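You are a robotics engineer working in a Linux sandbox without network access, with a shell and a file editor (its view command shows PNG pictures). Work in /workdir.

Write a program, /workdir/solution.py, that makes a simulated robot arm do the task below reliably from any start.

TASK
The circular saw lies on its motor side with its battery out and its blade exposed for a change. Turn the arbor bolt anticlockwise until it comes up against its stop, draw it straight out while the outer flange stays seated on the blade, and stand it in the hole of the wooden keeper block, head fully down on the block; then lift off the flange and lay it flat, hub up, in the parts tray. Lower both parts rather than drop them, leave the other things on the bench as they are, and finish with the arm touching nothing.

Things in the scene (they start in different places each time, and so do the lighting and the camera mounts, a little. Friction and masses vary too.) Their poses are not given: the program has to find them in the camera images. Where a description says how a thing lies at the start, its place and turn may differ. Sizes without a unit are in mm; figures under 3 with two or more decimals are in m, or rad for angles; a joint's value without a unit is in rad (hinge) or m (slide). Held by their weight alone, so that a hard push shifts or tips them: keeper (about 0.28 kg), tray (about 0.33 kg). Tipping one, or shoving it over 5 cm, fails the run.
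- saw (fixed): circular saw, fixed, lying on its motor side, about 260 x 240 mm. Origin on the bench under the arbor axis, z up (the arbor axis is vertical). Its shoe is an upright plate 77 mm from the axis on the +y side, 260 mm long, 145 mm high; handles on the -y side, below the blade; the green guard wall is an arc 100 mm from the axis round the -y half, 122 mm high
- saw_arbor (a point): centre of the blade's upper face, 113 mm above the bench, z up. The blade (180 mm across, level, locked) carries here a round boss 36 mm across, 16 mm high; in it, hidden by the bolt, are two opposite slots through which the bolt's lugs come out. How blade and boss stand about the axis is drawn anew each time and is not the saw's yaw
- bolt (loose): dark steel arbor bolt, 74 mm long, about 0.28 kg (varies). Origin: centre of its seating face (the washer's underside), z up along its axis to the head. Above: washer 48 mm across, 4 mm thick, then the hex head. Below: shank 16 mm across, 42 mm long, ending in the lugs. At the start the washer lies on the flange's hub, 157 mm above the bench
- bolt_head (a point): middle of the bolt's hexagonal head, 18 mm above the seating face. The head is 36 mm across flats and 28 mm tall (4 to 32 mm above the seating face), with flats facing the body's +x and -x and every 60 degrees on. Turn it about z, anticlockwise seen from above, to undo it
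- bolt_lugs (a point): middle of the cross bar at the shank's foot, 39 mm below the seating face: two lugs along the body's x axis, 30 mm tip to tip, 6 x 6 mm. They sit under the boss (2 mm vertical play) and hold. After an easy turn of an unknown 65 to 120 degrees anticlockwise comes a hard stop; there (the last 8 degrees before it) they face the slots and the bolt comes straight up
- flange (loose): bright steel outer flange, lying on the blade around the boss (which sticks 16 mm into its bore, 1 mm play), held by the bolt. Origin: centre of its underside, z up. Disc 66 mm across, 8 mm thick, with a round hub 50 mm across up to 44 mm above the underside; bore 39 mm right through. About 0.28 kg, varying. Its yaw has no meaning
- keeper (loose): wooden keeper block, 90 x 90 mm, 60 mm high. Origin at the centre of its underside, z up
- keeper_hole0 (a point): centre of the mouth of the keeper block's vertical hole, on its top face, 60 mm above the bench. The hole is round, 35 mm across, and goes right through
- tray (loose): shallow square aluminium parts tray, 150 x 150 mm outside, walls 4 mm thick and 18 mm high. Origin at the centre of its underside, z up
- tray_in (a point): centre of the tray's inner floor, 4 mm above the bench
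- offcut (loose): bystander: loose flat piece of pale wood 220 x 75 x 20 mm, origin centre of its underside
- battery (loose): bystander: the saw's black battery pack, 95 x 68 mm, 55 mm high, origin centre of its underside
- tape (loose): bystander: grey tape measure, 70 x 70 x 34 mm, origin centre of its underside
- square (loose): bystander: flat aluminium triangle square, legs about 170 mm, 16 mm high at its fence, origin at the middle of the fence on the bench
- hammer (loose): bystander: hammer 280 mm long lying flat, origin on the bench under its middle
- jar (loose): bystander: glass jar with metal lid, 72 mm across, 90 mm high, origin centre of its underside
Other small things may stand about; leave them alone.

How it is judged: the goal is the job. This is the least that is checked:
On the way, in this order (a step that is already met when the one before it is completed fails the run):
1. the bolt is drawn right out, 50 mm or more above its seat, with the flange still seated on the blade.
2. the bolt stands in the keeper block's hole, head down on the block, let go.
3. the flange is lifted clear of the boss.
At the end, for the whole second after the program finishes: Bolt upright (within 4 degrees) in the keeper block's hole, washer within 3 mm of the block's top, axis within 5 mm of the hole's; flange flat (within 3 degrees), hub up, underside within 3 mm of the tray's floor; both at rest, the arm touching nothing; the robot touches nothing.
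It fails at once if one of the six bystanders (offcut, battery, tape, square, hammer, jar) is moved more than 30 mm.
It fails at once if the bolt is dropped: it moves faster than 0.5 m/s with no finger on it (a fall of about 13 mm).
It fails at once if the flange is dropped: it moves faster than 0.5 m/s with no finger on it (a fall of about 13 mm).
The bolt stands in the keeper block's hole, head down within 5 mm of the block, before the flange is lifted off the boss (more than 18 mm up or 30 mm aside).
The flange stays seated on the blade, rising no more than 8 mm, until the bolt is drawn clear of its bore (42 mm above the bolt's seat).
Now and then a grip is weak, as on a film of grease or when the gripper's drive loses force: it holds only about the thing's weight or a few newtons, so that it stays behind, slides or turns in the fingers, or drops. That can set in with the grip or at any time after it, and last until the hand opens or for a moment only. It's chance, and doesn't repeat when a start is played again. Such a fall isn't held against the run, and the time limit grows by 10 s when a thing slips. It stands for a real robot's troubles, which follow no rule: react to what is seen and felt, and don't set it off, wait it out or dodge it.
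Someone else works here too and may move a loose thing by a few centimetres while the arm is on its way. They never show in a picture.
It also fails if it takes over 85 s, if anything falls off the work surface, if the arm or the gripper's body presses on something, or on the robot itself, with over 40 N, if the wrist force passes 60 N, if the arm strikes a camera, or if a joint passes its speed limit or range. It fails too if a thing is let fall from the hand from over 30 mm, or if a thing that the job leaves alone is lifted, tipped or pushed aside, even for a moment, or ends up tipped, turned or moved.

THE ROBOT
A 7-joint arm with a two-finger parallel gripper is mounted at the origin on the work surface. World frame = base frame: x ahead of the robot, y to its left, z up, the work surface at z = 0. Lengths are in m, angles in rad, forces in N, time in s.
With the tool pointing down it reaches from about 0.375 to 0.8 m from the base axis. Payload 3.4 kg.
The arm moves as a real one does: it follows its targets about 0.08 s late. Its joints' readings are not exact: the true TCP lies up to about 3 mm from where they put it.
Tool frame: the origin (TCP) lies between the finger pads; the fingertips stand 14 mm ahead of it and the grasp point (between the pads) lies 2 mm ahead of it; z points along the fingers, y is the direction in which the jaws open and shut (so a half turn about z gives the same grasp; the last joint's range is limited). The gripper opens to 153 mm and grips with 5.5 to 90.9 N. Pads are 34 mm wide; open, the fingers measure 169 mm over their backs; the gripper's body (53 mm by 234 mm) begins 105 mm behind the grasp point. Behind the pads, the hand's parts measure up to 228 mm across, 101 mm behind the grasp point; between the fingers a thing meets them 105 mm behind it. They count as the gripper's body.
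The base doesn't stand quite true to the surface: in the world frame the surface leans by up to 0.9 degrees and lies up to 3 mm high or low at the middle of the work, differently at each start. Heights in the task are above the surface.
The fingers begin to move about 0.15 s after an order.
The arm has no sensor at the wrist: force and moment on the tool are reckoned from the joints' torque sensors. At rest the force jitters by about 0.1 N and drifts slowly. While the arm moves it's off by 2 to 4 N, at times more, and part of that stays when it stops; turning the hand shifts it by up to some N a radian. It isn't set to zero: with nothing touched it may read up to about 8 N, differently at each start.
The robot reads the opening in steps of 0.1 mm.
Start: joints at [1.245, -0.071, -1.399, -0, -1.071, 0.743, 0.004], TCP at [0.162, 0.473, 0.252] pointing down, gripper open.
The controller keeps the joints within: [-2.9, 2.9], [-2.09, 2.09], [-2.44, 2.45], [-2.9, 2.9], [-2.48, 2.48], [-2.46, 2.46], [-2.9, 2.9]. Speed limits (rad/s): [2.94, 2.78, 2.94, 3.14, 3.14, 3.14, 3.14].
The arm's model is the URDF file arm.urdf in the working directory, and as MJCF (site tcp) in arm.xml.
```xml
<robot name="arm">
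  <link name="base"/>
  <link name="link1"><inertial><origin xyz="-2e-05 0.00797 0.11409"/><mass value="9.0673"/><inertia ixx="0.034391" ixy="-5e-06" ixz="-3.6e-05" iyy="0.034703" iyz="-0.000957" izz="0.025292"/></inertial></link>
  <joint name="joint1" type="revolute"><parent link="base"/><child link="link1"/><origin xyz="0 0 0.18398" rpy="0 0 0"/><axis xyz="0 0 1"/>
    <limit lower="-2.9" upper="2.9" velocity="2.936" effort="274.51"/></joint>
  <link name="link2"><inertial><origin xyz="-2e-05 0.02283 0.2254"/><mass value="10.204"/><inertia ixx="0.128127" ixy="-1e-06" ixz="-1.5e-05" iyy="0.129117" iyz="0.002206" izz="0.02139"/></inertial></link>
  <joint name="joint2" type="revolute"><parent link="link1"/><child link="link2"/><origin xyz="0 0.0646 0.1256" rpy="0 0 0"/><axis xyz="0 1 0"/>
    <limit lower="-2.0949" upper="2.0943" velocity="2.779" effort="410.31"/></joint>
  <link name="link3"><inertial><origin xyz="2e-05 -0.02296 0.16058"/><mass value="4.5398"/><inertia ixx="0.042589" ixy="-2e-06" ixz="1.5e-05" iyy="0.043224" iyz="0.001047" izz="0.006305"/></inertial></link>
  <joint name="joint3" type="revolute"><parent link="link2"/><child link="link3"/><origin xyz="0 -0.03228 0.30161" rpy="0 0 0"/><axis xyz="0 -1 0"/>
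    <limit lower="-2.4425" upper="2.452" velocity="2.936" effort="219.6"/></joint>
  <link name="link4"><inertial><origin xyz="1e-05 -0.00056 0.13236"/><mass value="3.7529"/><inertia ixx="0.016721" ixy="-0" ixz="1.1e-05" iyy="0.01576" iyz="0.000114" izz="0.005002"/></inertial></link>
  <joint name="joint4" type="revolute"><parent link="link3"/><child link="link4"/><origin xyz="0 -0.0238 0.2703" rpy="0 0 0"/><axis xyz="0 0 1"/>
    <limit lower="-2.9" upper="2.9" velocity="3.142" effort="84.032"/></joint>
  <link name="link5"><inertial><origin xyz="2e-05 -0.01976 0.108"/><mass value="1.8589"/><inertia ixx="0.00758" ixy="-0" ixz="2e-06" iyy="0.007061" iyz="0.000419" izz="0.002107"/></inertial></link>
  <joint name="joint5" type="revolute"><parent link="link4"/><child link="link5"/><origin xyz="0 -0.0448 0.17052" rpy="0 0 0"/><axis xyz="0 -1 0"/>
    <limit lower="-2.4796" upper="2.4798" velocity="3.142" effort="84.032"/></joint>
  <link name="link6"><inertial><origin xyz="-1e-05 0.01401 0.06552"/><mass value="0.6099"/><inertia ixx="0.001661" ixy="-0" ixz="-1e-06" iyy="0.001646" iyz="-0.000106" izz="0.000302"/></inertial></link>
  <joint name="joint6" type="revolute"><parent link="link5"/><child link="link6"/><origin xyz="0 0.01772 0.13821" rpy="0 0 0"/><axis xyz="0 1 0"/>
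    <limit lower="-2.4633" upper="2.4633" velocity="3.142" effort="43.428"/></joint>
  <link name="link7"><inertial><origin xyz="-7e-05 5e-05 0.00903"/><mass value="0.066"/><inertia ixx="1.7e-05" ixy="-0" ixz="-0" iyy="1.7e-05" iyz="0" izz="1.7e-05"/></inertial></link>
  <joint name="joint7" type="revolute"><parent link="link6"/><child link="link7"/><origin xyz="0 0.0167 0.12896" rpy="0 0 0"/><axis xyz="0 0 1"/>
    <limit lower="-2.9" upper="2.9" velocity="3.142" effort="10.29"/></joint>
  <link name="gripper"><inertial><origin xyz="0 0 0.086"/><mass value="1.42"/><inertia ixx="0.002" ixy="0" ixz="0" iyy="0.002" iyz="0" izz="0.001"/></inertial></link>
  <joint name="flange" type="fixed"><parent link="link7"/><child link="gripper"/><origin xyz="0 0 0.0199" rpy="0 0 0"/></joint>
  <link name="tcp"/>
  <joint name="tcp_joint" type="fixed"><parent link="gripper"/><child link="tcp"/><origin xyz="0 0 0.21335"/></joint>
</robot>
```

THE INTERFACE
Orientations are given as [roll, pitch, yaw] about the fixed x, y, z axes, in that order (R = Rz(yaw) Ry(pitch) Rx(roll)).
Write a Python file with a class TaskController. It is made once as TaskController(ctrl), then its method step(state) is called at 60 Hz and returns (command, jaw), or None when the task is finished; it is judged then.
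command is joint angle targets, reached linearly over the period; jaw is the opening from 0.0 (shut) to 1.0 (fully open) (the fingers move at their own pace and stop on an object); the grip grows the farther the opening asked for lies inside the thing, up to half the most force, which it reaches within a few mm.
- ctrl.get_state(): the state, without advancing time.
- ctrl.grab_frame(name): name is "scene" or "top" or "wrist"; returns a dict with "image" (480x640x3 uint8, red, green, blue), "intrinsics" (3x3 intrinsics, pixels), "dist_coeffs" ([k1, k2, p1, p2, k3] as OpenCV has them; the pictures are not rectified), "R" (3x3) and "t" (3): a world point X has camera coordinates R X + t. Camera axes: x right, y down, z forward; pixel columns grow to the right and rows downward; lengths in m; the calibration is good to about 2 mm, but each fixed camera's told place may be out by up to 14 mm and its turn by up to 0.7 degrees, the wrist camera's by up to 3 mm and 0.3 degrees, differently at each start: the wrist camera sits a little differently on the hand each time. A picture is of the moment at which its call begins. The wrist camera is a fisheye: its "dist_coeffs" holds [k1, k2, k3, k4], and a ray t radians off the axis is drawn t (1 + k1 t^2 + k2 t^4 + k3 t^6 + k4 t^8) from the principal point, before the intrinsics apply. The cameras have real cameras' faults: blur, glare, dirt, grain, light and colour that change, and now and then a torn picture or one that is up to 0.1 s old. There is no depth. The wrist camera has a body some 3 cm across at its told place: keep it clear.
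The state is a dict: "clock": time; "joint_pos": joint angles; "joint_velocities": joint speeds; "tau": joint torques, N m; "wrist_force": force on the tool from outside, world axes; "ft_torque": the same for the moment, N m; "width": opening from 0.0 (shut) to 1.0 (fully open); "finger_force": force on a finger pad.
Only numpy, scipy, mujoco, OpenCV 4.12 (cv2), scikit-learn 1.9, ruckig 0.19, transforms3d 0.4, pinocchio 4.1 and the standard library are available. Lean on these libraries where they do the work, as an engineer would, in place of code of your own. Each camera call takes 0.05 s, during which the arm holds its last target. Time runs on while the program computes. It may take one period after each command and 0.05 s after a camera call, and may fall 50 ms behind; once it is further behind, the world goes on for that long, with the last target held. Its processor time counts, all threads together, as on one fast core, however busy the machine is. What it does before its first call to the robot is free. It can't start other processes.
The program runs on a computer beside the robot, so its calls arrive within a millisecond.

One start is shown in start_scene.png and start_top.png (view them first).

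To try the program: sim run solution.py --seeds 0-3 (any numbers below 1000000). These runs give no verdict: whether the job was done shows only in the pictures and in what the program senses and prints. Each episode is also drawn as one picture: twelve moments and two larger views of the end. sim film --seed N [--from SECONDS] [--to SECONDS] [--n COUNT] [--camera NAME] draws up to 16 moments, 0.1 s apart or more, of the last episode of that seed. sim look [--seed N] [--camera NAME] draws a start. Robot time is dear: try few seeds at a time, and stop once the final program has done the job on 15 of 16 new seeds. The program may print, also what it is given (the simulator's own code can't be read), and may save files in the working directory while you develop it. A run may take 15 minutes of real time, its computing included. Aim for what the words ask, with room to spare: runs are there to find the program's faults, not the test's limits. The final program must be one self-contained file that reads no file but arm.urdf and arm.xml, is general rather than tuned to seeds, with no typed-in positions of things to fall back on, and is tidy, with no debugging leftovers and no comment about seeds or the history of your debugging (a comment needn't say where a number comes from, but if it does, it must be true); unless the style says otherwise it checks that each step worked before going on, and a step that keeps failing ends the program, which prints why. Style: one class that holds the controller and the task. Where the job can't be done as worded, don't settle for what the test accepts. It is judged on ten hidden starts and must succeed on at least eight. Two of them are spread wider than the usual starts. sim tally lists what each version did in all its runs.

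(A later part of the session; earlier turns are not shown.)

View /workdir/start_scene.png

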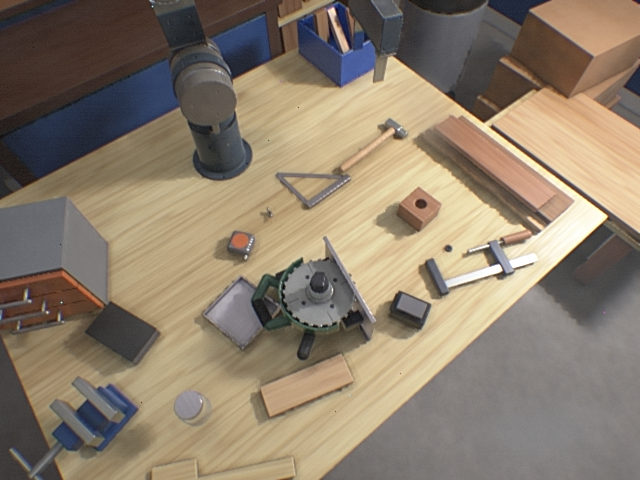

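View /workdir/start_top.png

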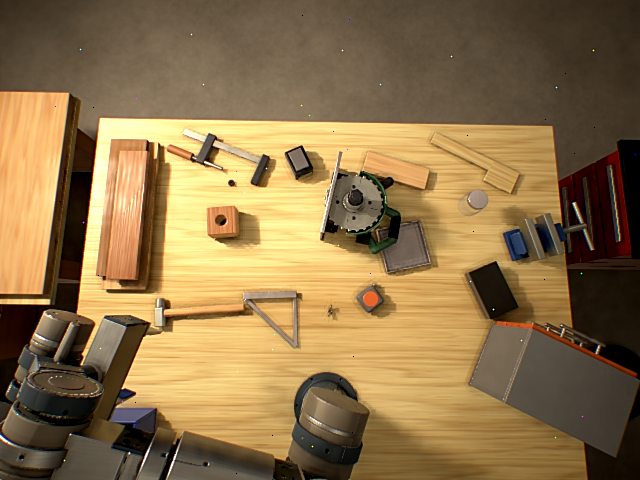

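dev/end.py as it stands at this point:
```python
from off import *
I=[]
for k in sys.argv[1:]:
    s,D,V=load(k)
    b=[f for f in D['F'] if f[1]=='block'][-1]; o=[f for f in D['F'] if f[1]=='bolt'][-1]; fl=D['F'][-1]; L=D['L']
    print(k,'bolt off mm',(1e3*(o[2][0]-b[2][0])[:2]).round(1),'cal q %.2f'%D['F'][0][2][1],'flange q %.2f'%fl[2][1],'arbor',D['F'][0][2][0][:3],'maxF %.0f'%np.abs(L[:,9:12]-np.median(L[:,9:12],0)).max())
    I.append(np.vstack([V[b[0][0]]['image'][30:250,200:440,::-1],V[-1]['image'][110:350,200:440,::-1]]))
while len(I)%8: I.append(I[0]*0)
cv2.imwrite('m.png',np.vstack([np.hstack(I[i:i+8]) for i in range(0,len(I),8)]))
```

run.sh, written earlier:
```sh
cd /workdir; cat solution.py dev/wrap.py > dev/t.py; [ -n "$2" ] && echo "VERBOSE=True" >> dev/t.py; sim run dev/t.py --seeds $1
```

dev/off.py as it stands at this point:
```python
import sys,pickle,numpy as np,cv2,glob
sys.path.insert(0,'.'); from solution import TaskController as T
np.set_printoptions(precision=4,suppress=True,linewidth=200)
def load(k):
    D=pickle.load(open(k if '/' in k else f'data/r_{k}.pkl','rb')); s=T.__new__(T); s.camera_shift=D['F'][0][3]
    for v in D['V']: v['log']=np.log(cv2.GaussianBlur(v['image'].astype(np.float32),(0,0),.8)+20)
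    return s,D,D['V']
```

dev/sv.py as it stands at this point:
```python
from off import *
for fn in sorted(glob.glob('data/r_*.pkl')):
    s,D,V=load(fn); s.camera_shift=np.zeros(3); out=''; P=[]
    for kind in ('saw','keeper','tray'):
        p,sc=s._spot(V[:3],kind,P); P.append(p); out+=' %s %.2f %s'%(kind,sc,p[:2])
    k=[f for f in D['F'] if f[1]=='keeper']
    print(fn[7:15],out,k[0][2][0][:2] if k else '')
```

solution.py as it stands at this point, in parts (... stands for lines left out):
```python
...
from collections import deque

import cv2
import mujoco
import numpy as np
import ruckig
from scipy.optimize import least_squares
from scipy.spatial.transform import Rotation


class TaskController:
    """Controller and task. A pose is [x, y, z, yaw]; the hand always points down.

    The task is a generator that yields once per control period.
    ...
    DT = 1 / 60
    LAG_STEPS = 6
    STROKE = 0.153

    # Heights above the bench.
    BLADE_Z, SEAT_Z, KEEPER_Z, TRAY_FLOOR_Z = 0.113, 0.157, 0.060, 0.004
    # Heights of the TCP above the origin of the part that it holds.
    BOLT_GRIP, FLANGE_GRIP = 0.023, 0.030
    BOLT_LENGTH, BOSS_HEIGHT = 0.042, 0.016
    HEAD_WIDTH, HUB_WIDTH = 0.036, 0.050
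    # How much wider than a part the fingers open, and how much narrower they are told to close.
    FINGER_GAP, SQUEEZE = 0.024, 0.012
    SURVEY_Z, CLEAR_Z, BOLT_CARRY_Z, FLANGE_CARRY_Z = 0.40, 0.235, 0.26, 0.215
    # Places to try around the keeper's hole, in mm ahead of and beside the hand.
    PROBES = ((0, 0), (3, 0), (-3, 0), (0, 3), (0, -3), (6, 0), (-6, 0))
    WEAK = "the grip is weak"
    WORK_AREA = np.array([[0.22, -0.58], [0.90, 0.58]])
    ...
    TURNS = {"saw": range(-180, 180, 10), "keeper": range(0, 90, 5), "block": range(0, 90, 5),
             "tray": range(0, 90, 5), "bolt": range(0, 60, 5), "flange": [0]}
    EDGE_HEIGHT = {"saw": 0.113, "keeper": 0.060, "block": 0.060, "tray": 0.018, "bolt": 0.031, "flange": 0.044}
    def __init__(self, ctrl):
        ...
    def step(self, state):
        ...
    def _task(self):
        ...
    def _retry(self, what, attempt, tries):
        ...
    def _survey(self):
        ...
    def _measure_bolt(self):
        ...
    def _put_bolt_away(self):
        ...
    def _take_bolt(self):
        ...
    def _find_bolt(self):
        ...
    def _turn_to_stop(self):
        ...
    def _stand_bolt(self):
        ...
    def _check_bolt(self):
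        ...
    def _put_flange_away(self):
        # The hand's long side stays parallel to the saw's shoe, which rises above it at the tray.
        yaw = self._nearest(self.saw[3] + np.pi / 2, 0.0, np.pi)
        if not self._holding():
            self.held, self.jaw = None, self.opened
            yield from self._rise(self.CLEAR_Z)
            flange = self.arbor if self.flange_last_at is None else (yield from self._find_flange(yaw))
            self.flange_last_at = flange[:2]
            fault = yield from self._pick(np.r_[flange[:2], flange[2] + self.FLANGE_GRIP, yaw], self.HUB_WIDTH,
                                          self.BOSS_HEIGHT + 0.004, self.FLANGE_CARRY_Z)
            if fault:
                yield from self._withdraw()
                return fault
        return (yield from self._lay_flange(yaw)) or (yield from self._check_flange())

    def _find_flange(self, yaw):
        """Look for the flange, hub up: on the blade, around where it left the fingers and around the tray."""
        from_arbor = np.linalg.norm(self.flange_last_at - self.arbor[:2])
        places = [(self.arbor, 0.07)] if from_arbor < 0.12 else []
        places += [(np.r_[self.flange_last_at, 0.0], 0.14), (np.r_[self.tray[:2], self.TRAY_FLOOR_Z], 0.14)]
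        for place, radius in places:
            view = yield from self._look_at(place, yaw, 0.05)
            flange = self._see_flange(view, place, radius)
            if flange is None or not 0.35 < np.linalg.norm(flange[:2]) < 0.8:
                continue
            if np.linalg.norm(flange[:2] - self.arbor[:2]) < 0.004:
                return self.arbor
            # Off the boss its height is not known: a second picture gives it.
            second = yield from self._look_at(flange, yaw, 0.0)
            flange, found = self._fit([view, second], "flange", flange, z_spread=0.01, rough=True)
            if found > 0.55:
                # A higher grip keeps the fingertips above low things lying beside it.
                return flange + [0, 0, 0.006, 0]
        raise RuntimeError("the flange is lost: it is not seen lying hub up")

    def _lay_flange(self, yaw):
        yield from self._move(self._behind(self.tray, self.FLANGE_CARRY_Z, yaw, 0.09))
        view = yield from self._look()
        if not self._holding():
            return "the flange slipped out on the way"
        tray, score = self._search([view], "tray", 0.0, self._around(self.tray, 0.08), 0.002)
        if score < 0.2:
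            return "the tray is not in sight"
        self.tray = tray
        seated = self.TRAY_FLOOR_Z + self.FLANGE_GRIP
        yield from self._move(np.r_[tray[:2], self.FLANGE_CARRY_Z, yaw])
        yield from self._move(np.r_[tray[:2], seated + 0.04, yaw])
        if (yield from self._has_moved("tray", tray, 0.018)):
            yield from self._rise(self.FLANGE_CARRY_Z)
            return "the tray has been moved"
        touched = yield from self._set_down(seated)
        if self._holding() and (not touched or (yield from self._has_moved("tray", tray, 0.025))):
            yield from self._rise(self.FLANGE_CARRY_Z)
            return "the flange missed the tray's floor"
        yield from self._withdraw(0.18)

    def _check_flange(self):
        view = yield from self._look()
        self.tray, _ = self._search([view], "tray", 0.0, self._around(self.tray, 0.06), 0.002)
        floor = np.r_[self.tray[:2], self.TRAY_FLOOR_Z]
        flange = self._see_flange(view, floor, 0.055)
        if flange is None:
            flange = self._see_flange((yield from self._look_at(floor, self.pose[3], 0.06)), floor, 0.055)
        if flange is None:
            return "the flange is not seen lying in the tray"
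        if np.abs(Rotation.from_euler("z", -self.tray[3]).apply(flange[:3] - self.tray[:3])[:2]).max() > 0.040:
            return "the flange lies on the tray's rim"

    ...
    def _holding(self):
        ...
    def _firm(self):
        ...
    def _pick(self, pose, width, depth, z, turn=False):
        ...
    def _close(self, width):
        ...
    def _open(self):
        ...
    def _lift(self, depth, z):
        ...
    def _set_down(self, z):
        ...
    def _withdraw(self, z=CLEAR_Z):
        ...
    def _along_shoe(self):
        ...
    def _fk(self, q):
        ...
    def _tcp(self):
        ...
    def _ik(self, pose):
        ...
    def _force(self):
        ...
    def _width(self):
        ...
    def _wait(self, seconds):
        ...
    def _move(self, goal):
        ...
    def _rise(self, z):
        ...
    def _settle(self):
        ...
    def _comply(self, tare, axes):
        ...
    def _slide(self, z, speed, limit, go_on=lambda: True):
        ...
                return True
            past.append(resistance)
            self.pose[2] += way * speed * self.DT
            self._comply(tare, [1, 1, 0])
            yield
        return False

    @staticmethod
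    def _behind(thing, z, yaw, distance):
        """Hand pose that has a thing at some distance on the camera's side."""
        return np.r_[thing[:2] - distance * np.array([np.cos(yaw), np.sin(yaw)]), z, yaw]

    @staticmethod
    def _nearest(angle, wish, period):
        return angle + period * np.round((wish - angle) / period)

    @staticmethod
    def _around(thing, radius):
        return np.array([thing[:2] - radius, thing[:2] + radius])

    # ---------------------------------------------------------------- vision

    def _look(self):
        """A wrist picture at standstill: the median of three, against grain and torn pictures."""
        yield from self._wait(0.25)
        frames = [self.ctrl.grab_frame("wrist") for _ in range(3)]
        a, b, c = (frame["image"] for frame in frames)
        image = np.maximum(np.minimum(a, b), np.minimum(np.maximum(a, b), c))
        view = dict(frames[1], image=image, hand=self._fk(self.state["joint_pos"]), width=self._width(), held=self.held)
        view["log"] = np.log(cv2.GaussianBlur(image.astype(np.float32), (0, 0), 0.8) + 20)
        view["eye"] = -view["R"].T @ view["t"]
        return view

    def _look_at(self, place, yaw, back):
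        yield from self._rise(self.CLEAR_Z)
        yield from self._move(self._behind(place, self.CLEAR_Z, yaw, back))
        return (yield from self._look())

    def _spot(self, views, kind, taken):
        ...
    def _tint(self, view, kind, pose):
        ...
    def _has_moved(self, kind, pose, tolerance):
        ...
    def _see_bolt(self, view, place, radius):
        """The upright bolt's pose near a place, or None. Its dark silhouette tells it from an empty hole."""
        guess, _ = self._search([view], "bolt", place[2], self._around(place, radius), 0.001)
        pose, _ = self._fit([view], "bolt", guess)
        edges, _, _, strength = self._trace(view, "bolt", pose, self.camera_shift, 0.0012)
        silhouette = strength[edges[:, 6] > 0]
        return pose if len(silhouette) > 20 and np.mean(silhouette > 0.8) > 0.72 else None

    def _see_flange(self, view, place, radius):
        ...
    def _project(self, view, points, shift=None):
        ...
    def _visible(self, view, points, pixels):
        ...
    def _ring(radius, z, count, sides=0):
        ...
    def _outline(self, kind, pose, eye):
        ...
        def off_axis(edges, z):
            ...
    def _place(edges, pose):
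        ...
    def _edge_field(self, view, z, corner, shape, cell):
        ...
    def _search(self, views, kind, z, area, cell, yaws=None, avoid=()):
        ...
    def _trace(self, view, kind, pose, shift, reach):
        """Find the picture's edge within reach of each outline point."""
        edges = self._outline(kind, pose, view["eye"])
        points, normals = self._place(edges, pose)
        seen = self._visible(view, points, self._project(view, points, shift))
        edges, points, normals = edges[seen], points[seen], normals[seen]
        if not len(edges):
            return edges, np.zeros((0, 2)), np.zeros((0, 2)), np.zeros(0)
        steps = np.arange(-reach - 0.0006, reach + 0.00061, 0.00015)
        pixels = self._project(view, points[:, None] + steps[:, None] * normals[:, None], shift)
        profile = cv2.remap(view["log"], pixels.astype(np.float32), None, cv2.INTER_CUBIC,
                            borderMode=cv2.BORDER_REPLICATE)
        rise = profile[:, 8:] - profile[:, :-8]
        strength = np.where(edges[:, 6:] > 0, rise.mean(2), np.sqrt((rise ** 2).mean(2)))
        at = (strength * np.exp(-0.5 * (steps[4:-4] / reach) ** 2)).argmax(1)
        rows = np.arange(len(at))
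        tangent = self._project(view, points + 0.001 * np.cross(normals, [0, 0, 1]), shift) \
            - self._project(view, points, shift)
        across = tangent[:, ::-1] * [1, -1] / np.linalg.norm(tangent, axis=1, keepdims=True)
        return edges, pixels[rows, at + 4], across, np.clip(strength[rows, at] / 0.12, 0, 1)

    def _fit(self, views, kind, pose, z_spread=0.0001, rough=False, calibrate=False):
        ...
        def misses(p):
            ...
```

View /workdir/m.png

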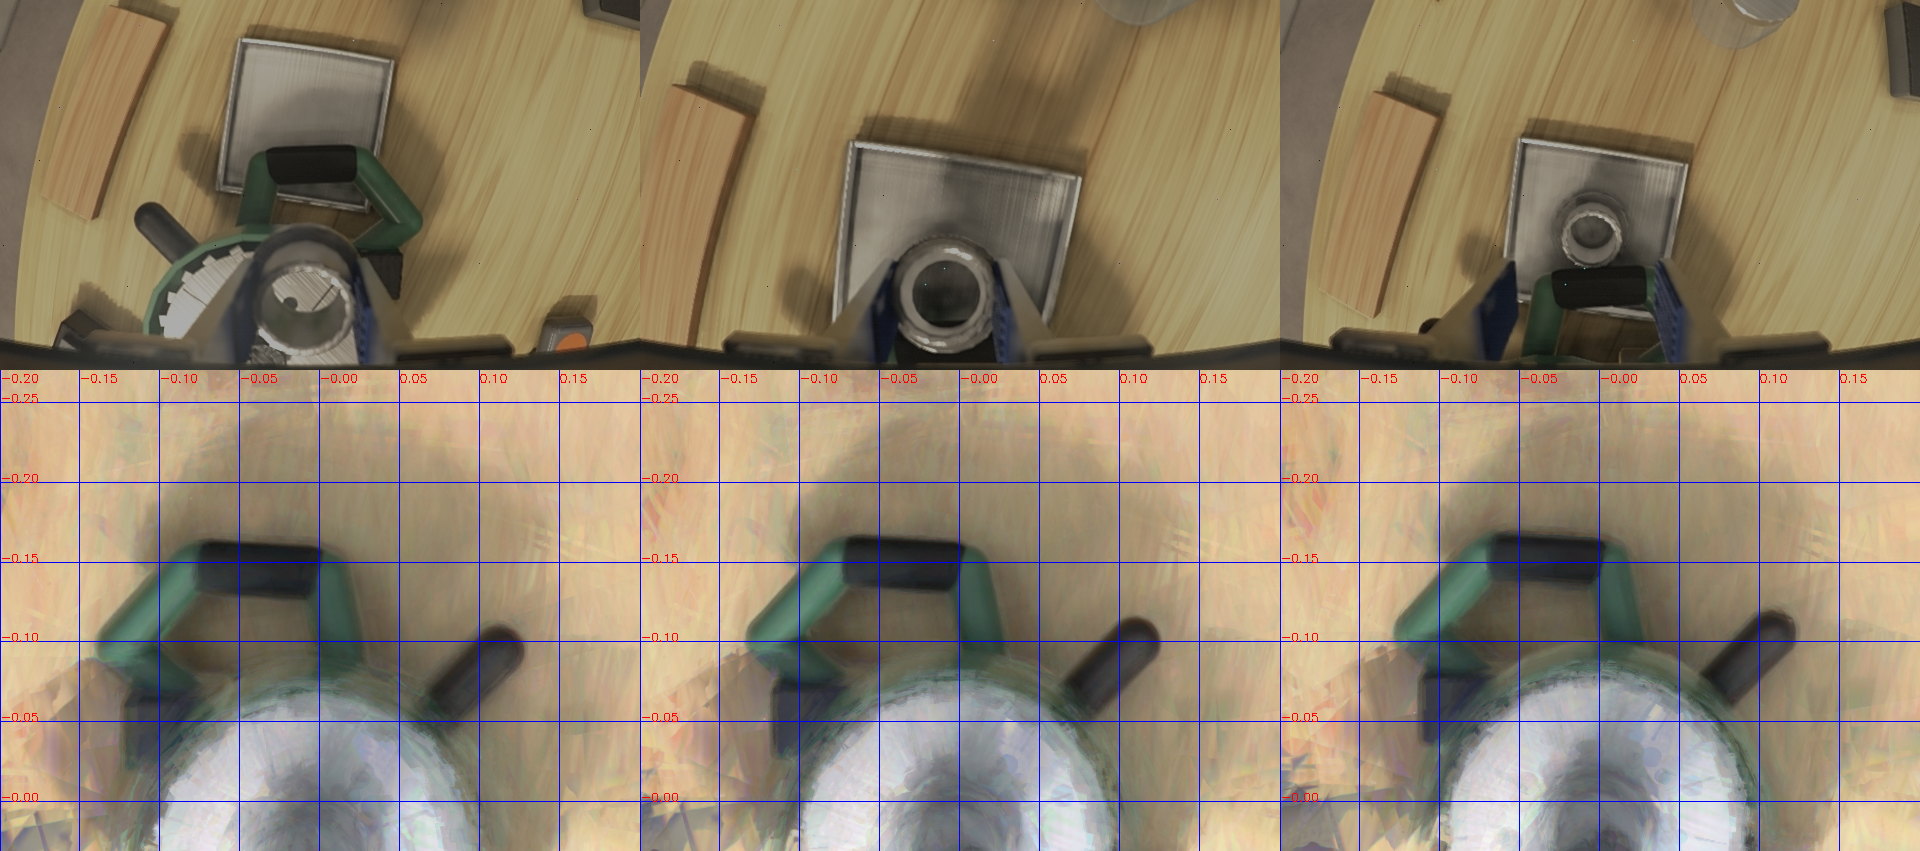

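```bash
cd /workdir; python - <<'E'
s=open('solution.py').read()
def R(a,b):
    global s
    assert a in s,a
    s=s.replace(a,b)
R('''        # The hand's long side stays parallel to the saw's shoe, which rises above it at the tray.
        yaw = self._nearest(self.saw[3] + np.pi / 2, 0.0, np.pi)
''','''        # The hand's long side stays parallel to the saw's shoe, which rises above it at the tray,
        # and the camera is on the side away from the saw.
        side = np.sign(Rotation.from_euler("z", -self._along_shoe()).apply(self.tray[:3] - self.arbor)[1])
        yaw = self._along_shoe() + side * np.pi / 2
''')
R('''        yield from self._move(np.r_[tray[:2], self.FLANGE_CARRY_Z, yaw])
        yield from self._move(np.r_[tray[:2], seated + 0.04, yaw])
''','''        spot, room = self._spot_in_tray()
        yield from self._move(np.r_[spot, self.FLANGE_CARRY_Z, yaw])
        # With little room, the way down past the saw's handles is made by feel too.
        yield from self._move(np.r_[spot, seated + (0.04 if room > 0.02 else 0.085), yaw])
''')
R('''        if self._holding() and (not touched or (yield from self._has_moved("tray", tray, 0.025))):
''','''        landed = touched and self._tcp()[2] < seated + 0.03
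        if self._holding() and (not landed or (yield from self._has_moved("tray", tray, max(room - 0.012, 0.012)))):
''')
R('''(yield from self._has_moved("tray", tray, 0.018)):''','''(yield from self._has_moved("tray", tray, max(room / 2, 0.012))):''')
R('''    def _check_flange(self):''','''    def _spot_in_tray(self):
        """The place for the flange with most room, and that room: the saw's handles may overhang the tray."""
        grid = np.mgrid[-30:31:2, -30:31:2, 0:1].reshape(3, -1).T / 1000
        spots = Rotation.from_euler("z", self.tray[3]).apply(grid) + self.tray[:3]
        room = self.TRAY_INNER / 2 - self.FLANGE_RADIUS - np.abs(grid).max(1)
        in_saw = Rotation.from_euler("z", -self.saw[3]).apply(spots - self.arbor)[:, :2]
        rods = np.vstack([np.linspace(a, b, 30) for a, b in self.HANDLE_RODS])
        # Three discs cover the flange and the two opened fingers.
        for along, radius in ((0.0, self.FLANGE_RADIUS), (-0.034, 0.02), (0.034, 0.02)):
            room = np.minimum(room, cdist(in_saw + [along, 0], rods).min(1) - self.HANDLE_RADIUS - radius)
        return spots[room.argmax(), :2], room.max()

    def _check_flange(self):''')
R("from scipy.spatial.transform","from scipy.spatial.distance import cdist\nfrom scipy.spatial.transform")
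R("    # How much wider","""    FLANGE_RADIUS, TRAY_INNER = 0.033, 0.142
    # The saw's handles seen from above, in its own frame, as measured in wrist pictures.
    HANDLE_RODS = (((-0.120, -0.103), (-0.073, -0.151)), ((-0.073, -0.151), (0.003, -0.147)),
                   ((0.003, -0.147), (0.017, -0.090)), ((0.070, -0.070), (0.110, -0.100)))
    HANDLE_RADIUS = 0.016
    # How much wider""")
R('''        view["log"] = np.log(cv2.GaussianBlur(image.astype(np.float32), (0, 0), 0.8) + 20)
''','''        view["log"] = self._log_image(image)
''')
R('''    def _look_at(''','''    @staticmethod
    def _log_image(image):
        """Log brightness, so that edges count alike in light and shade, with the haze of glare taken off."""
        smooth = cv2.GaussianBlur(image.astype(np.float32), (0, 0), 0.8)
        haze = np.float32(np.percentile(smooth[:340:4, ::4], 1))
        return np.log(np.maximum(smooth - 0.8 * haze, 0) + 20)

    def _look_at(''')
R('''        strength = np.where(edges[:, 6:] > 0, rise.mean(2), np.sqrt''','''        # Red counts most on a silhouette: there the dark bolt differs most from the keeper's wood.
        strength = np.where(edges[:, 6:] > 0, rise @ [0.6, 0.25, 0.15], np.sqrt''')
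open('solution.py','w').write(s)
o=open('dev/off.py').read().replace("np.log(cv2.GaussianBlur(v['image'].astype(np.float32),(0,0),.8)+20)","T._log_image(v['image'])"); open('dev/off.py','w').write(o)
E
cat > dev/bt.py <<'E'
from off import *
def sil(s,v,place,r):
    g,_=s._search([v],'bolt',place[2],s._around(place,r),.001); p,_=s._fit([v],'bolt',g); e,_,_,w=s._trace(v,'bolt',p,s.camera_shift,.0012); w=w[e[:,6]>0]
    return np.mean(w>.8) if len(w)>20 else 0
for fn in sorted(glob.glob('data/r_*.pkl')):
    s,D,V=load(fn); F=D['F']; idx,_,(b,q0),sh,g=F[0]; tr=[sil(s,V[i],b,.02) for i in idx]; fa=[]; tk=[]; fl=[]
    for i,kind,(p,q),_,_ in F[1:]:
        v=V[i[0]]
        if kind=='keeper' and v['held']: fa.append(sil(s,v,p[:3]+[0,0,.06],.02))
        if kind=='bolt' and p[2]<.1: tk.append(sil(s,v,p,.015))
        if (kind=='flange' and p[2]>.1) or (kind=='bolt' and p[2]>.1 and v['clock']>38): fa.append(sil(s,v,b,.05))
    if F[-1][1]=='flange':
        p=F[-1][2][0]; gg,sc=s._search([V[-1]],'flange',p[2],s._around(p,.05),.001); fl=[sc,s._fit([V[-1]],'flange',gg)[1]]
    s.camera_shift=np.zeros(3); nb,q=s._fit([V[i] for i in idx],'bolt',g,z_spread=.003,rough=True,calibrate=True)
    s.camera_shift=np.zeros(3); P=[];S=[]
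    for kind in ('saw','keeper','tray'): p,sc=s._spot(V[:3],kind,P); P.append(p); S.append(sc)
    s.saw,s.tray,s.arbor=P[0],P[2],b[:3]; sp,room=s._spot_in_tray()
    print(fn[7:15],'arbor',np.round(tr,2),'keeper',np.round(tk,2),'FALSE',np.round(fa,2),'fl',np.round(fl,2),'d',(1e3*(nb-b)[:3]).round(1),'q%.2f'%q,np.round(S,2),'room %.0f'%(1e3*room))
E
python dev/bt.py
```

```text
028168f7 arbor [1.   1.   0.78] keeper [1.] FALSE [0.13] fl [0.46 0.78] d [-0.   0.1  0.1] q0.79 [0.68 0.72 0.9 ] room 38
1040fdc8 arbor [1.  1.  0.9] keeper [1.] FALSE [0.45] fl [0.47 0.79] d [ 0.1 -0.  -1. ] q0.78 [0.62 0.7  1.02] room 38
14247572 arbor [1.   0.96 1.  ] keeper [1.] FALSE [0.3] fl [0.37 0.83] d [ 0.  -0.  -0.6] q0.83 [0.63 0.68 0.76] room 38
387a00a8 arbor [1.   1.   0.93] keeper [1.] FALSE [0.28] fl [0.39 0.71] d [-0.   0.  -1.1] q0.74 [0.67 0.81 0.67] room 12
4ae15e03 arbor [1.   0.95 0.93] keeper [0.98] FALSE [0.38 0.41] fl [0.36 0.71] d [-0.   0.  -0.3] q0.79 [0.66 0.54 0.9 ] room 38
515cfb12 arbor [0.98 1.   1.  ] keeper [0.97] FALSE [0.3  0.57] fl [0.44 0.84] d [ 0.   0.  -0.5] q0.77 [0.64 0.67 0.85] room 38
56362f9c arbor [1.   0.97 0.88] keeper [0.98] FALSE [0.32] fl [0.37 0.52] d [ 0.   0.  -0.2] q0.79 [0.52 0.49 0.82] room 38
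57fb956a arbor [1.   1.   0.83] keeper [1.] FALSE [0.25 0.41 0.48] fl [0.38 0.61] d [ 0.   0.  -0.6] q0.77 [0.66 0.64 0.78] room 38
59995cdf arbor [1.   1.   0.92] keeper [1.] FALSE [0.23] fl [0.49 0.68] d [ 0.   0.  -0.4] q0.79 [0.62 0.62 0.77] room 38
5d06420b arbor [1.   1.   0.87] keeper [0.98 1.   1.  ] FALSE [0.44 0.58] fl [] d [ 0.1  0.1 -0.5] q0.68 [0.65 0.61 0.91] room 38
61609b59 arbor [1.   0.98 0.83] keeper [1.] FALSE [0.28 0.21] fl [0.35 0.76] d [-0.   0.  -0.7] q0.64 [0.61 0.6  0.95] room 38
68c742fd arbor [1.   0.98 0.88] keeper [1.] FALSE [0.32 0.35] fl [0.42 0.73] d [ 0.   0.  -0.2] q0.78 [0.63 0.8  0.85] room 38
6ed5ef34 arbor [1.   1.   0.81] keeper [1.] FALSE [0.35 0.16] fl [0.43 0.68] d [ 0.   0.1 -0.1] q0.75 [0.69 0.72 0.92] room 38
6f8a48dd arbor [1.   0.98 0.71] keeper [0.98] FALSE [0.43 0.56] fl [0.45 0.74] d [-0.  0. -0.] q0.76 [0.65 0.6  0.99] room 38
834e18a4 arbor [1.  1.  0.9] keeper [0.97] FALSE [0.23 0.29 0.51] fl [0.42 0.68] d [-0.   0.1 -0.3] q0.75 [0.59 0.65 0.92] room 38
95298c52 arbor [1.   1.   0.97] keeper [1.] FALSE [0.25 0.23 0.24] fl [0.24 0.33] d [ 0.  -0.  -0.1] q0.80 [0.57 0.81 0.88] room 38
9e64520d arbor [1. 1. 1.] keeper [0.98] FALSE [0.3] fl [0.38 0.66] d [ 0.   0.1 -0.2] q0.73 [0.69 0.6  0.85] room 38
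b2d2a19e arbor [1.   1.   0.78] keeper [0.98] FALSE [0.36 0.   0.33 0.32] fl [0.42 0.57] d [-0.   0.1  0.1] q0.78 [0.6  0.83 0.83] room 38
bb6caf39 arbor [1.   1.   0.83] keeper [1.] FALSE [0.37 0.21] fl [0.22 0.55] d [ 0.   0.1 -0.2] q0.78 [0.55 0.88 0.79] room 38
c15e4135 arbor [1.   1.   0.83] keeper [1.] FALSE [0.31 0.56] fl [0.51 0.79] d [ 0.   0.1 -0.1] q0.77 [0.65 0.61 0.84] room 35
dddf5a49 arbor [1.  1.  0.8] keeper [1.] FALSE [0.28 0.35 0.2 ] fl [0.33 0.74] d [ 0.1 -0.  -0.8] q0.78 [0.63 0.62 0.83] room 38
e8e85a78 arbor [1.   1.   0.97] keeper [1.] FALSE [0.32 0.12] fl [0.32 0.77] d [ 0.   0.  -0.2] q0.75 [0.65 0.8  0.89] room 38
f02b48ed arbor [1.   1.   0.78] keeper [1.] FALSE [0.33 0.54] fl [0.37 0.83] d [ 0.   0.  -0.2] q0.79 [0.64 0.96 0.91] room 38
```

```bash
cd /workdir; sed -i 's/np.mean(silhouette > 0.8) > 0.72/np.mean(silhouette > 0.8) > 0.67/' solution.py; awk 'length>120' solution.py; sh dev/run.sh 2000,2003; python dev/end.py 5d06420b 387a00a8
```

View /workdir/m.png

```text
seed 2000: ran (54.41 s, 1.27 s of it while the program computed)
  peaks (forces smoothed over 0.04 s; joint_speed as a share of its limit): {'wrist_N': 8.94, 'joint_speed': 0.47}; upsets: ['keeper was moved 18 mm at 14.8 s']
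  printed:
    key 5d06420b
    Done at 53.0 s
seed 2003: ran (57.38 s, 1.25 s of it while the program computed)
  peaks (forces smoothed over 0.04 s; joint_speed as a share of its limit): {'wrist_N': 8.03, 'joint_speed': 0.47}
  printed:
    key 387a00a8
    Done at 55.9 s
seed 2000 drawn, picture: /workdir/pics/film_52_2000.png
seed 2003 drawn, picture: /workdir/pics/film_52_2003.png
2 run
5d06420b bolt off mm [-0.5  1.2] cal q 0.71 flange q 0.79 arbor [ 0.5505 -0.1098  0.1611] maxF 12
387a00a8 bolt off mm [-0.7  0.4] cal q 0.76 flange q 0.68 arbor [ 0.6152 -0.0214  0.1513] maxF 10
```

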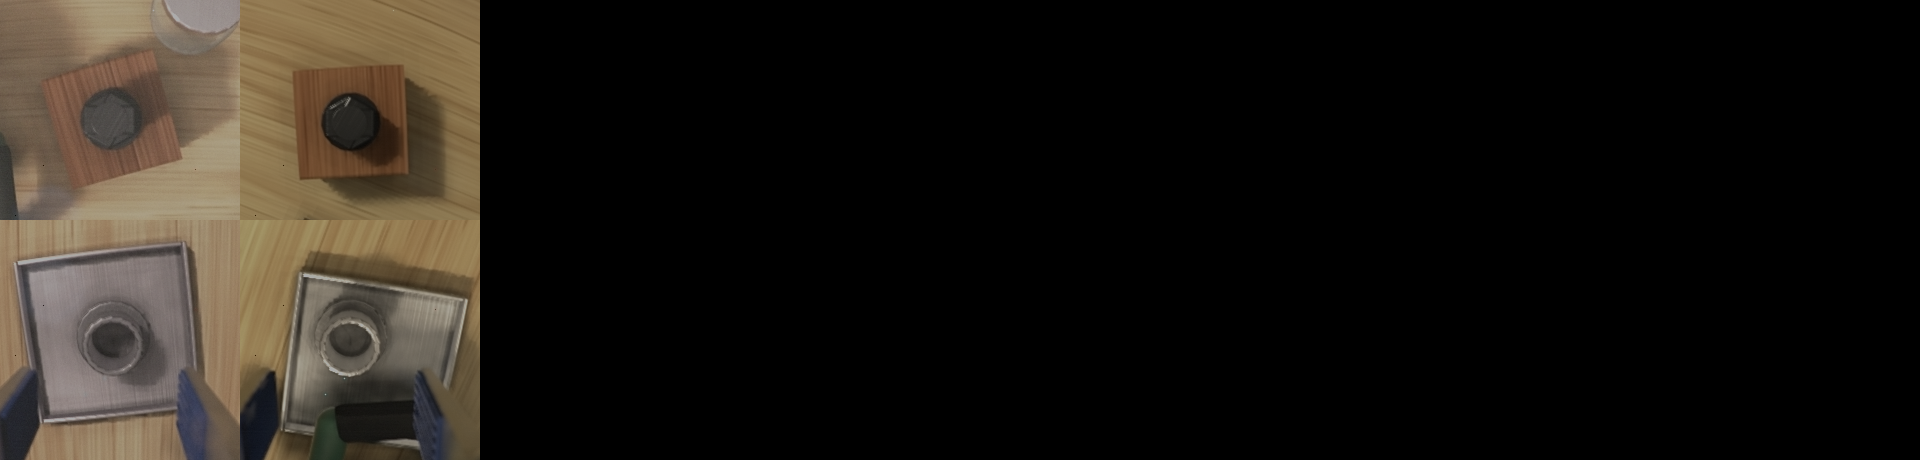

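```bash
cd /workdir; sed -i 's/BOLT_GRIP, FLANGE_GRIP = 0.023, 0.030/BOLT_GRIP, FLANGE_GRIP = 0.023, 0.033/; s/return flange + \[0, 0, 0.006, 0\]/return flange + [0, 0, 0.004, 0]/' solution.py; sim run solution.py --seeds 3000-3007
```

```text
seed 3000: ran (54.23 s, 1.12 s of it while the program computed)
  peaks (forces smoothed over 0.04 s; joint_speed as a share of its limit): {'wrist_N': 10.99, 'joint_speed': 0.48}; upsets: ['keeper was moved 17 mm at 23.6 s']
  printed:
    Done at 52.8 s
seed 3001: ran (52.33 s, 1.12 s of it while the program computed)
  peaks (forces smoothed over 0.04 s; joint_speed as a share of its limit): {'wrist_N': 8.94, 'joint_speed': 0.47}
  printed:
    Done at 50.9 s
seed 3002: ran (55.7 s, 1.23 s of it while the program computed)
  peaks (forces smoothed over 0.04 s; joint_speed as a share of its limit): {'wrist_N': 10.39, 'joint_speed': 0.47}
  printed:
    Done at 54.2 s
seed 3003: ran (55.01 s, 1.11 s of it while the program computed)
  peaks (forces smoothed over 0.04 s; joint_speed as a share of its limit): {'wrist_N': 9.83, 'joint_speed': 0.58}
  printed:
    Done at 53.6 s
seed 3004: ran (56.78 s, 1.18 s of it while the program computed)
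  peaks (forces smoothed over 0.04 s; joint_speed as a share of its limit): {'wrist_N': 10.21, 'joint_speed': 0.61}
  printed:
    At 16.9 s the grip is weak: gripping afresh
    Done at 55.3 s
seed 3005: ran (56.26 s, 1.19 s of it while the program computed)
  peaks (forces smoothed over 0.04 s; joint_speed as a share of its limit): {'wrist_N': 7.46, 'joint_speed': 0.48}; upsets: ['keeper was moved 35 mm at 25.4 s']
  printed:
    At 41.2 s the grip is weak: gripping afresh
    Done at 54.8 s
seed 3006: ran (58.48 s, 1.15 s of it while the program computed)
  peaks (forces smoothed over 0.04 s; joint_speed as a share of its limit): {'wrist_N': 16.52, 'joint_speed': 0.47}; upsets: ['keeper was moved 27 mm at 30.4 s']
  printed:
    At 19.1 s the grip is weak: gripping afresh
    At 23.4 s the grip is weak: gripping afresh
    Done at 57.0 s
seed 3007: ran (55.25 s, 1.17 s of it while the program computed)
  peaks (forces smoothed over 0.04 s; joint_speed as a share of its limit): {'wrist_N': 10.4, 'joint_speed': 0.48}; upsets: ['keeper was moved 22 mm at 27.0 s']
  printed:
    At 17.7 s the grip is weak: gripping afresh
    Done at 53.8 s
seed 3000 drawn, picture: /workdir/pics/film_60_3000.png
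seed 3001 drawn, picture: /workdir/pics/film_60_3001.png
seed 3002 drawn, picture: /workdir/pics/film_60_3002.png
seed 3003 drawn, picture: /workdir/pics/film_60_3003.png
seed 3004 drawn, picture: /workdir/pics/film_60_3004.png
seed 3005 drawn, picture: /workdir/pics/film_60_3005.png
seed 3006 drawn, picture: /workdir/pics/film_60_3006.png
seed 3007 drawn, picture: /workdir/pics/film_60_3007.png
8 run
```

```bash
cd /workdir; sim run solution.py --seeds 3008-3015 | grep -v drawn; python - <<'E'
import cv2,numpy as np,glob
for name,seeds in (('m.png',range(3000,3008)),('m2.png',range(3008,3016))):
    I=[]
    for s in seeds:
        im=cv2.imread(glob.glob(f'pics/film_*_{s}.png')[0])[675:]; t=np.hstack([im[20:330,130:470],im[100:410,650:1200]]); cv2.putText(t,str(s),(5,20),0,.7,(0,0,255),2); I.append(t)
    cv2.imwrite(name,np.vstack([np.hstack(I[i:i+2]) for i in range(0,8,2)]))
E
```

View /workdir/m.png

View /workdir/m2.png

```text
seed 3008: ran (53.86 s, 1.23 s of it while the program computed)
  peaks (forces smoothed over 0.04 s; joint_speed as a share of its limit): {'wrist_N': 9.67, 'joint_speed': 0.47}; upsets: ['keeper was moved 26 mm at 25.2 s']
  printed:
    Done at 52.4 s
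seed 3009: ran (54.21 s, 1.97 s of it while the program computed)
  peaks (forces smoothed over 0.04 s; joint_speed as a share of its limit): {'wrist_N': 8.75, 'joint_speed': 0.47}; upsets: ['keeper was moved 21 mm at 24.6 s']
  printed:
    Done at 52.8 s
seed 3010: ran (54.72 s, 1.17 s of it while the program computed)
  peaks (forces smoothed over 0.04 s; joint_speed as a share of its limit): {'wrist_N': 8.66, 'joint_speed': 0.47}; upsets: ['keeper was moved 18 mm at 24.3 s']
  printed:
    Done at 53.3 s
seed 3011: ran (54.46 s, 1.76 s of it while the program computed)
  peaks (forces smoothed over 0.04 s; joint_speed as a share of its limit): {'wrist_N': 9.37, 'joint_speed': 0.48}; upsets: ['keeper was moved 27 mm at 24.5 s']
  printed:
    Done at 53.0 s
seed 3012: ran (56.66 s, 1.14 s of it while the program computed)
  peaks (forces smoothed over 0.04 s; joint_speed as a share of its limit): {'wrist_N': 8.28, 'joint_speed': 0.64}
  printed:
    At 17.0 s the grip is weak: gripping afresh
    Done at 55.2 s
seed 3013: ran (55.68 s, 1.83 s of it while the program computed)
  peaks (forces smoothed over 0.04 s; joint_speed as a share of its limit): {'wrist_N': 11.8, 'joint_speed': 0.47}
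  printed:
    Done at 54.2 s
seed 3014: ran (54.92 s, 1.15 s of it while the program computed)
  peaks (forces smoothed over 0.04 s; joint_speed as a share of its limit): {'wrist_N': 9.34, 'joint_speed': 0.51}; upsets: ['keeper was moved 22 mm at 24.7 s']
  printed:
    Done at 53.5 s
seed 3015: ran (54.78 s, 1.14 s of it while the program computed)
  peaks (forces smoothed over 0.04 s; joint_speed as a share of its limit): {'wrist_N': 8.89, 'joint_speed': 0.57}; upsets: ['keeper was moved 17 mm at 24.5 s']
  printed:
    Done at 53.3 s
8 run
```

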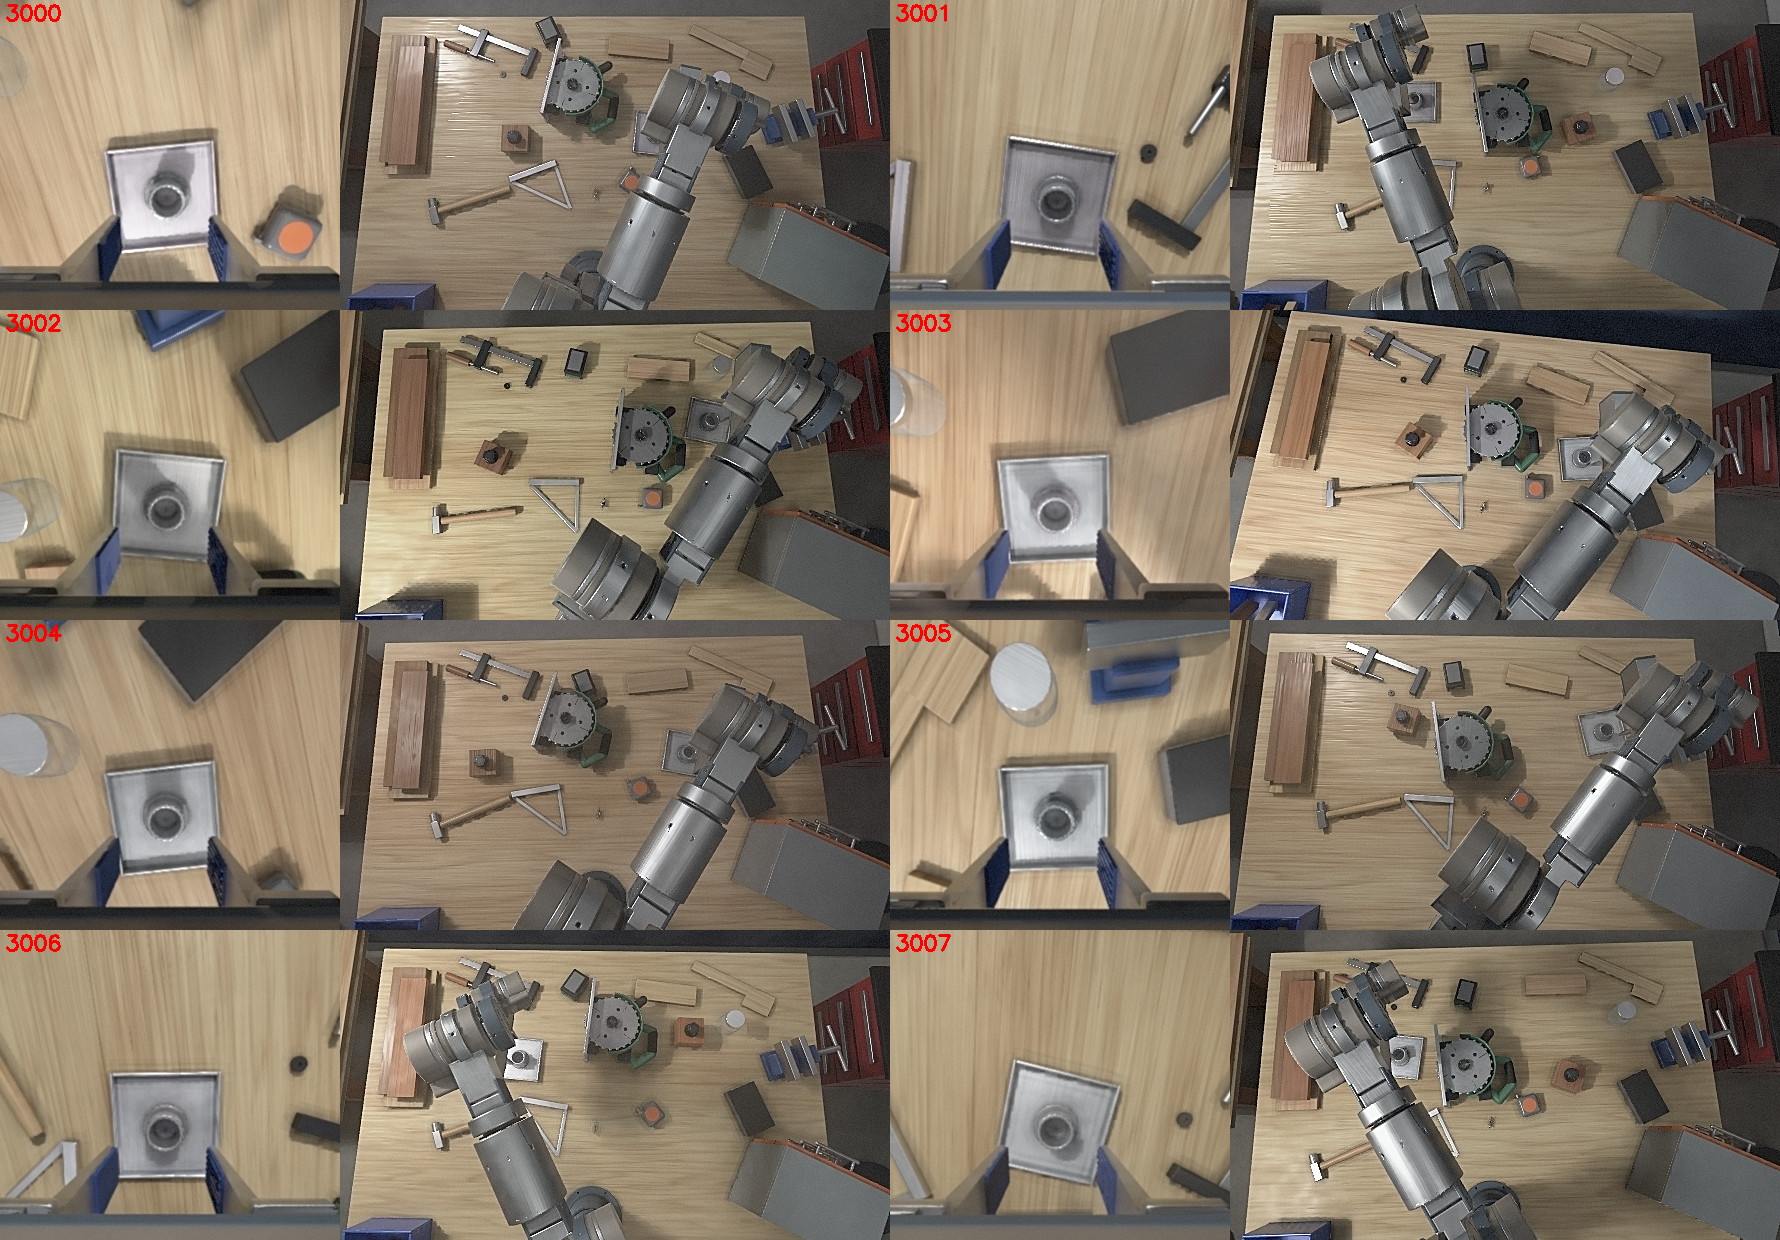

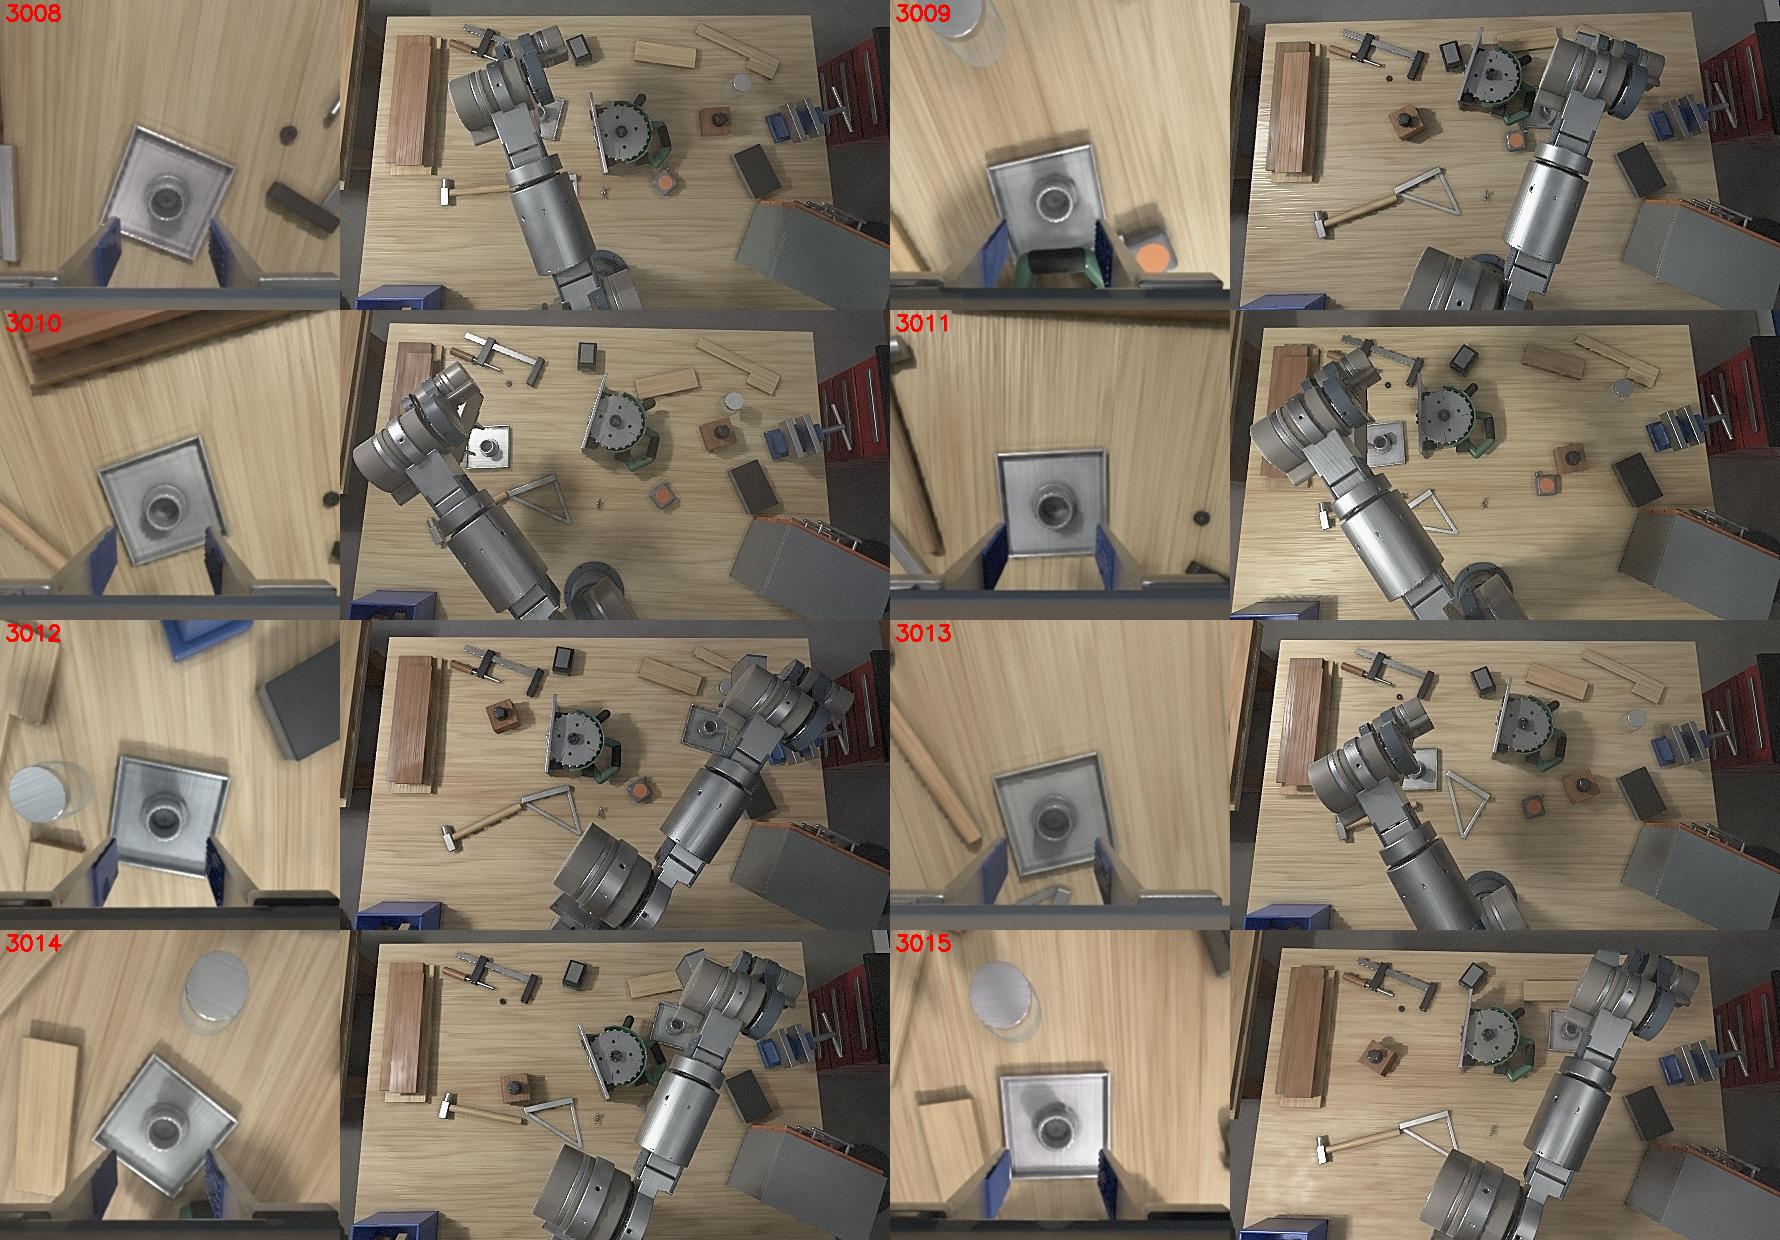

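```bash
cd /workdir; sim tally | tail -25; grep -n -i -E "seed|debug|print|open\(|^class|^import|^from" solution.py; wc -l solution.py; rm -f m.png m2.png m3.png f2003.png
```

```text
versions 1-4: 8 runs
version 5, dev/t.py: 4 runs, on seeds 0-3; peak wrist force 12 N, highest fall 0 mm, largest shift of a thing to be left alone 0 mm
version 6, dev/t.py: 8 runs, on seeds 4-9,11-12; peak wrist force 17 N, highest fall 0 mm, largest shift of a thing to be left alone 0 mm
version 7, dev/ti.py: 4 runs, on seeds 0-1,3,5; peak wrist force 64 N, highest fall 171 mm, largest shift of a thing to be left alone 0 mm
version 8, dev/ti.py: 4 runs, on seeds 0-1,3,5; peak wrist force 30 N, highest fall 181 mm, largest shift of a thing to be left alone 3 mm
version 9, dev/t.py: 8 runs, on seeds 100-107; peak wrist force 12 N, highest fall 0 mm, largest shift of a thing to be left alone 0 mm
version 10, dev/ti.py: 2 runs, on seeds 100,104; peak wrist force 14 N, highest fall 7 mm, largest shift of a thing to be left alone 0 mm
version 11, dev/ti.py: 1 runs, on seeds 104; peak wrist force 13 N, highest fall 4 mm, largest shift of a thing to be left alone 0 mm
version 12, dev/ti.py: 1 runs, on seeds 104; peak wrist force 20 N, highest fall 4 mm, largest shift of a thing to be left alone 0 mm
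version 13, solution.py: 8 runs, on seeds 2000-2007; peak wrist force 38 N, highest fall 4 mm, largest shift of a thing to be left alone 0 mm
version 14, dev/t.py: 2 runs, on seeds 2000,2003; peak wrist force 38 N, highest fall 3 mm, largest shift of a thing to be left alone 0 mm
version 15, dev/t.py: 2 runs, on seeds 2000,2003; peak wrist force 9 N, highest fall 0 mm, largest shift of a thing to be left alone 0 mm
version 16, solution.py as it stands: 16 runs, on seeds 3000-3015; peak wrist force 16 N, highest fall 0 mm, largest shift of a thing to be left alone 0 mm
2:from collections import deque
4:import cv2
5:import mujoco
6:import numpy as np
7:import ruckig
8:from scipy.optimize import least_squares
9:from scipy.spatial.distance import cdist
10:from scipy.spatial.transform import Rotation
13:class TaskController:
81:            print(f"Stopped at {state['clock']:.1f} s: {why}")
96:        print(f"Done at {self.state['clock']:.1f} s")
104:            print(f"At {self.state['clock']:.1f} s, trying to {what}: {fault}")
349:            print(f"At {self.state['clock']:.1f} s the grip is weak: gripping afresh")
350:            yield from self._open()
367:    def _open(self):
393:        yield from self._open()
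734 solution.py
```

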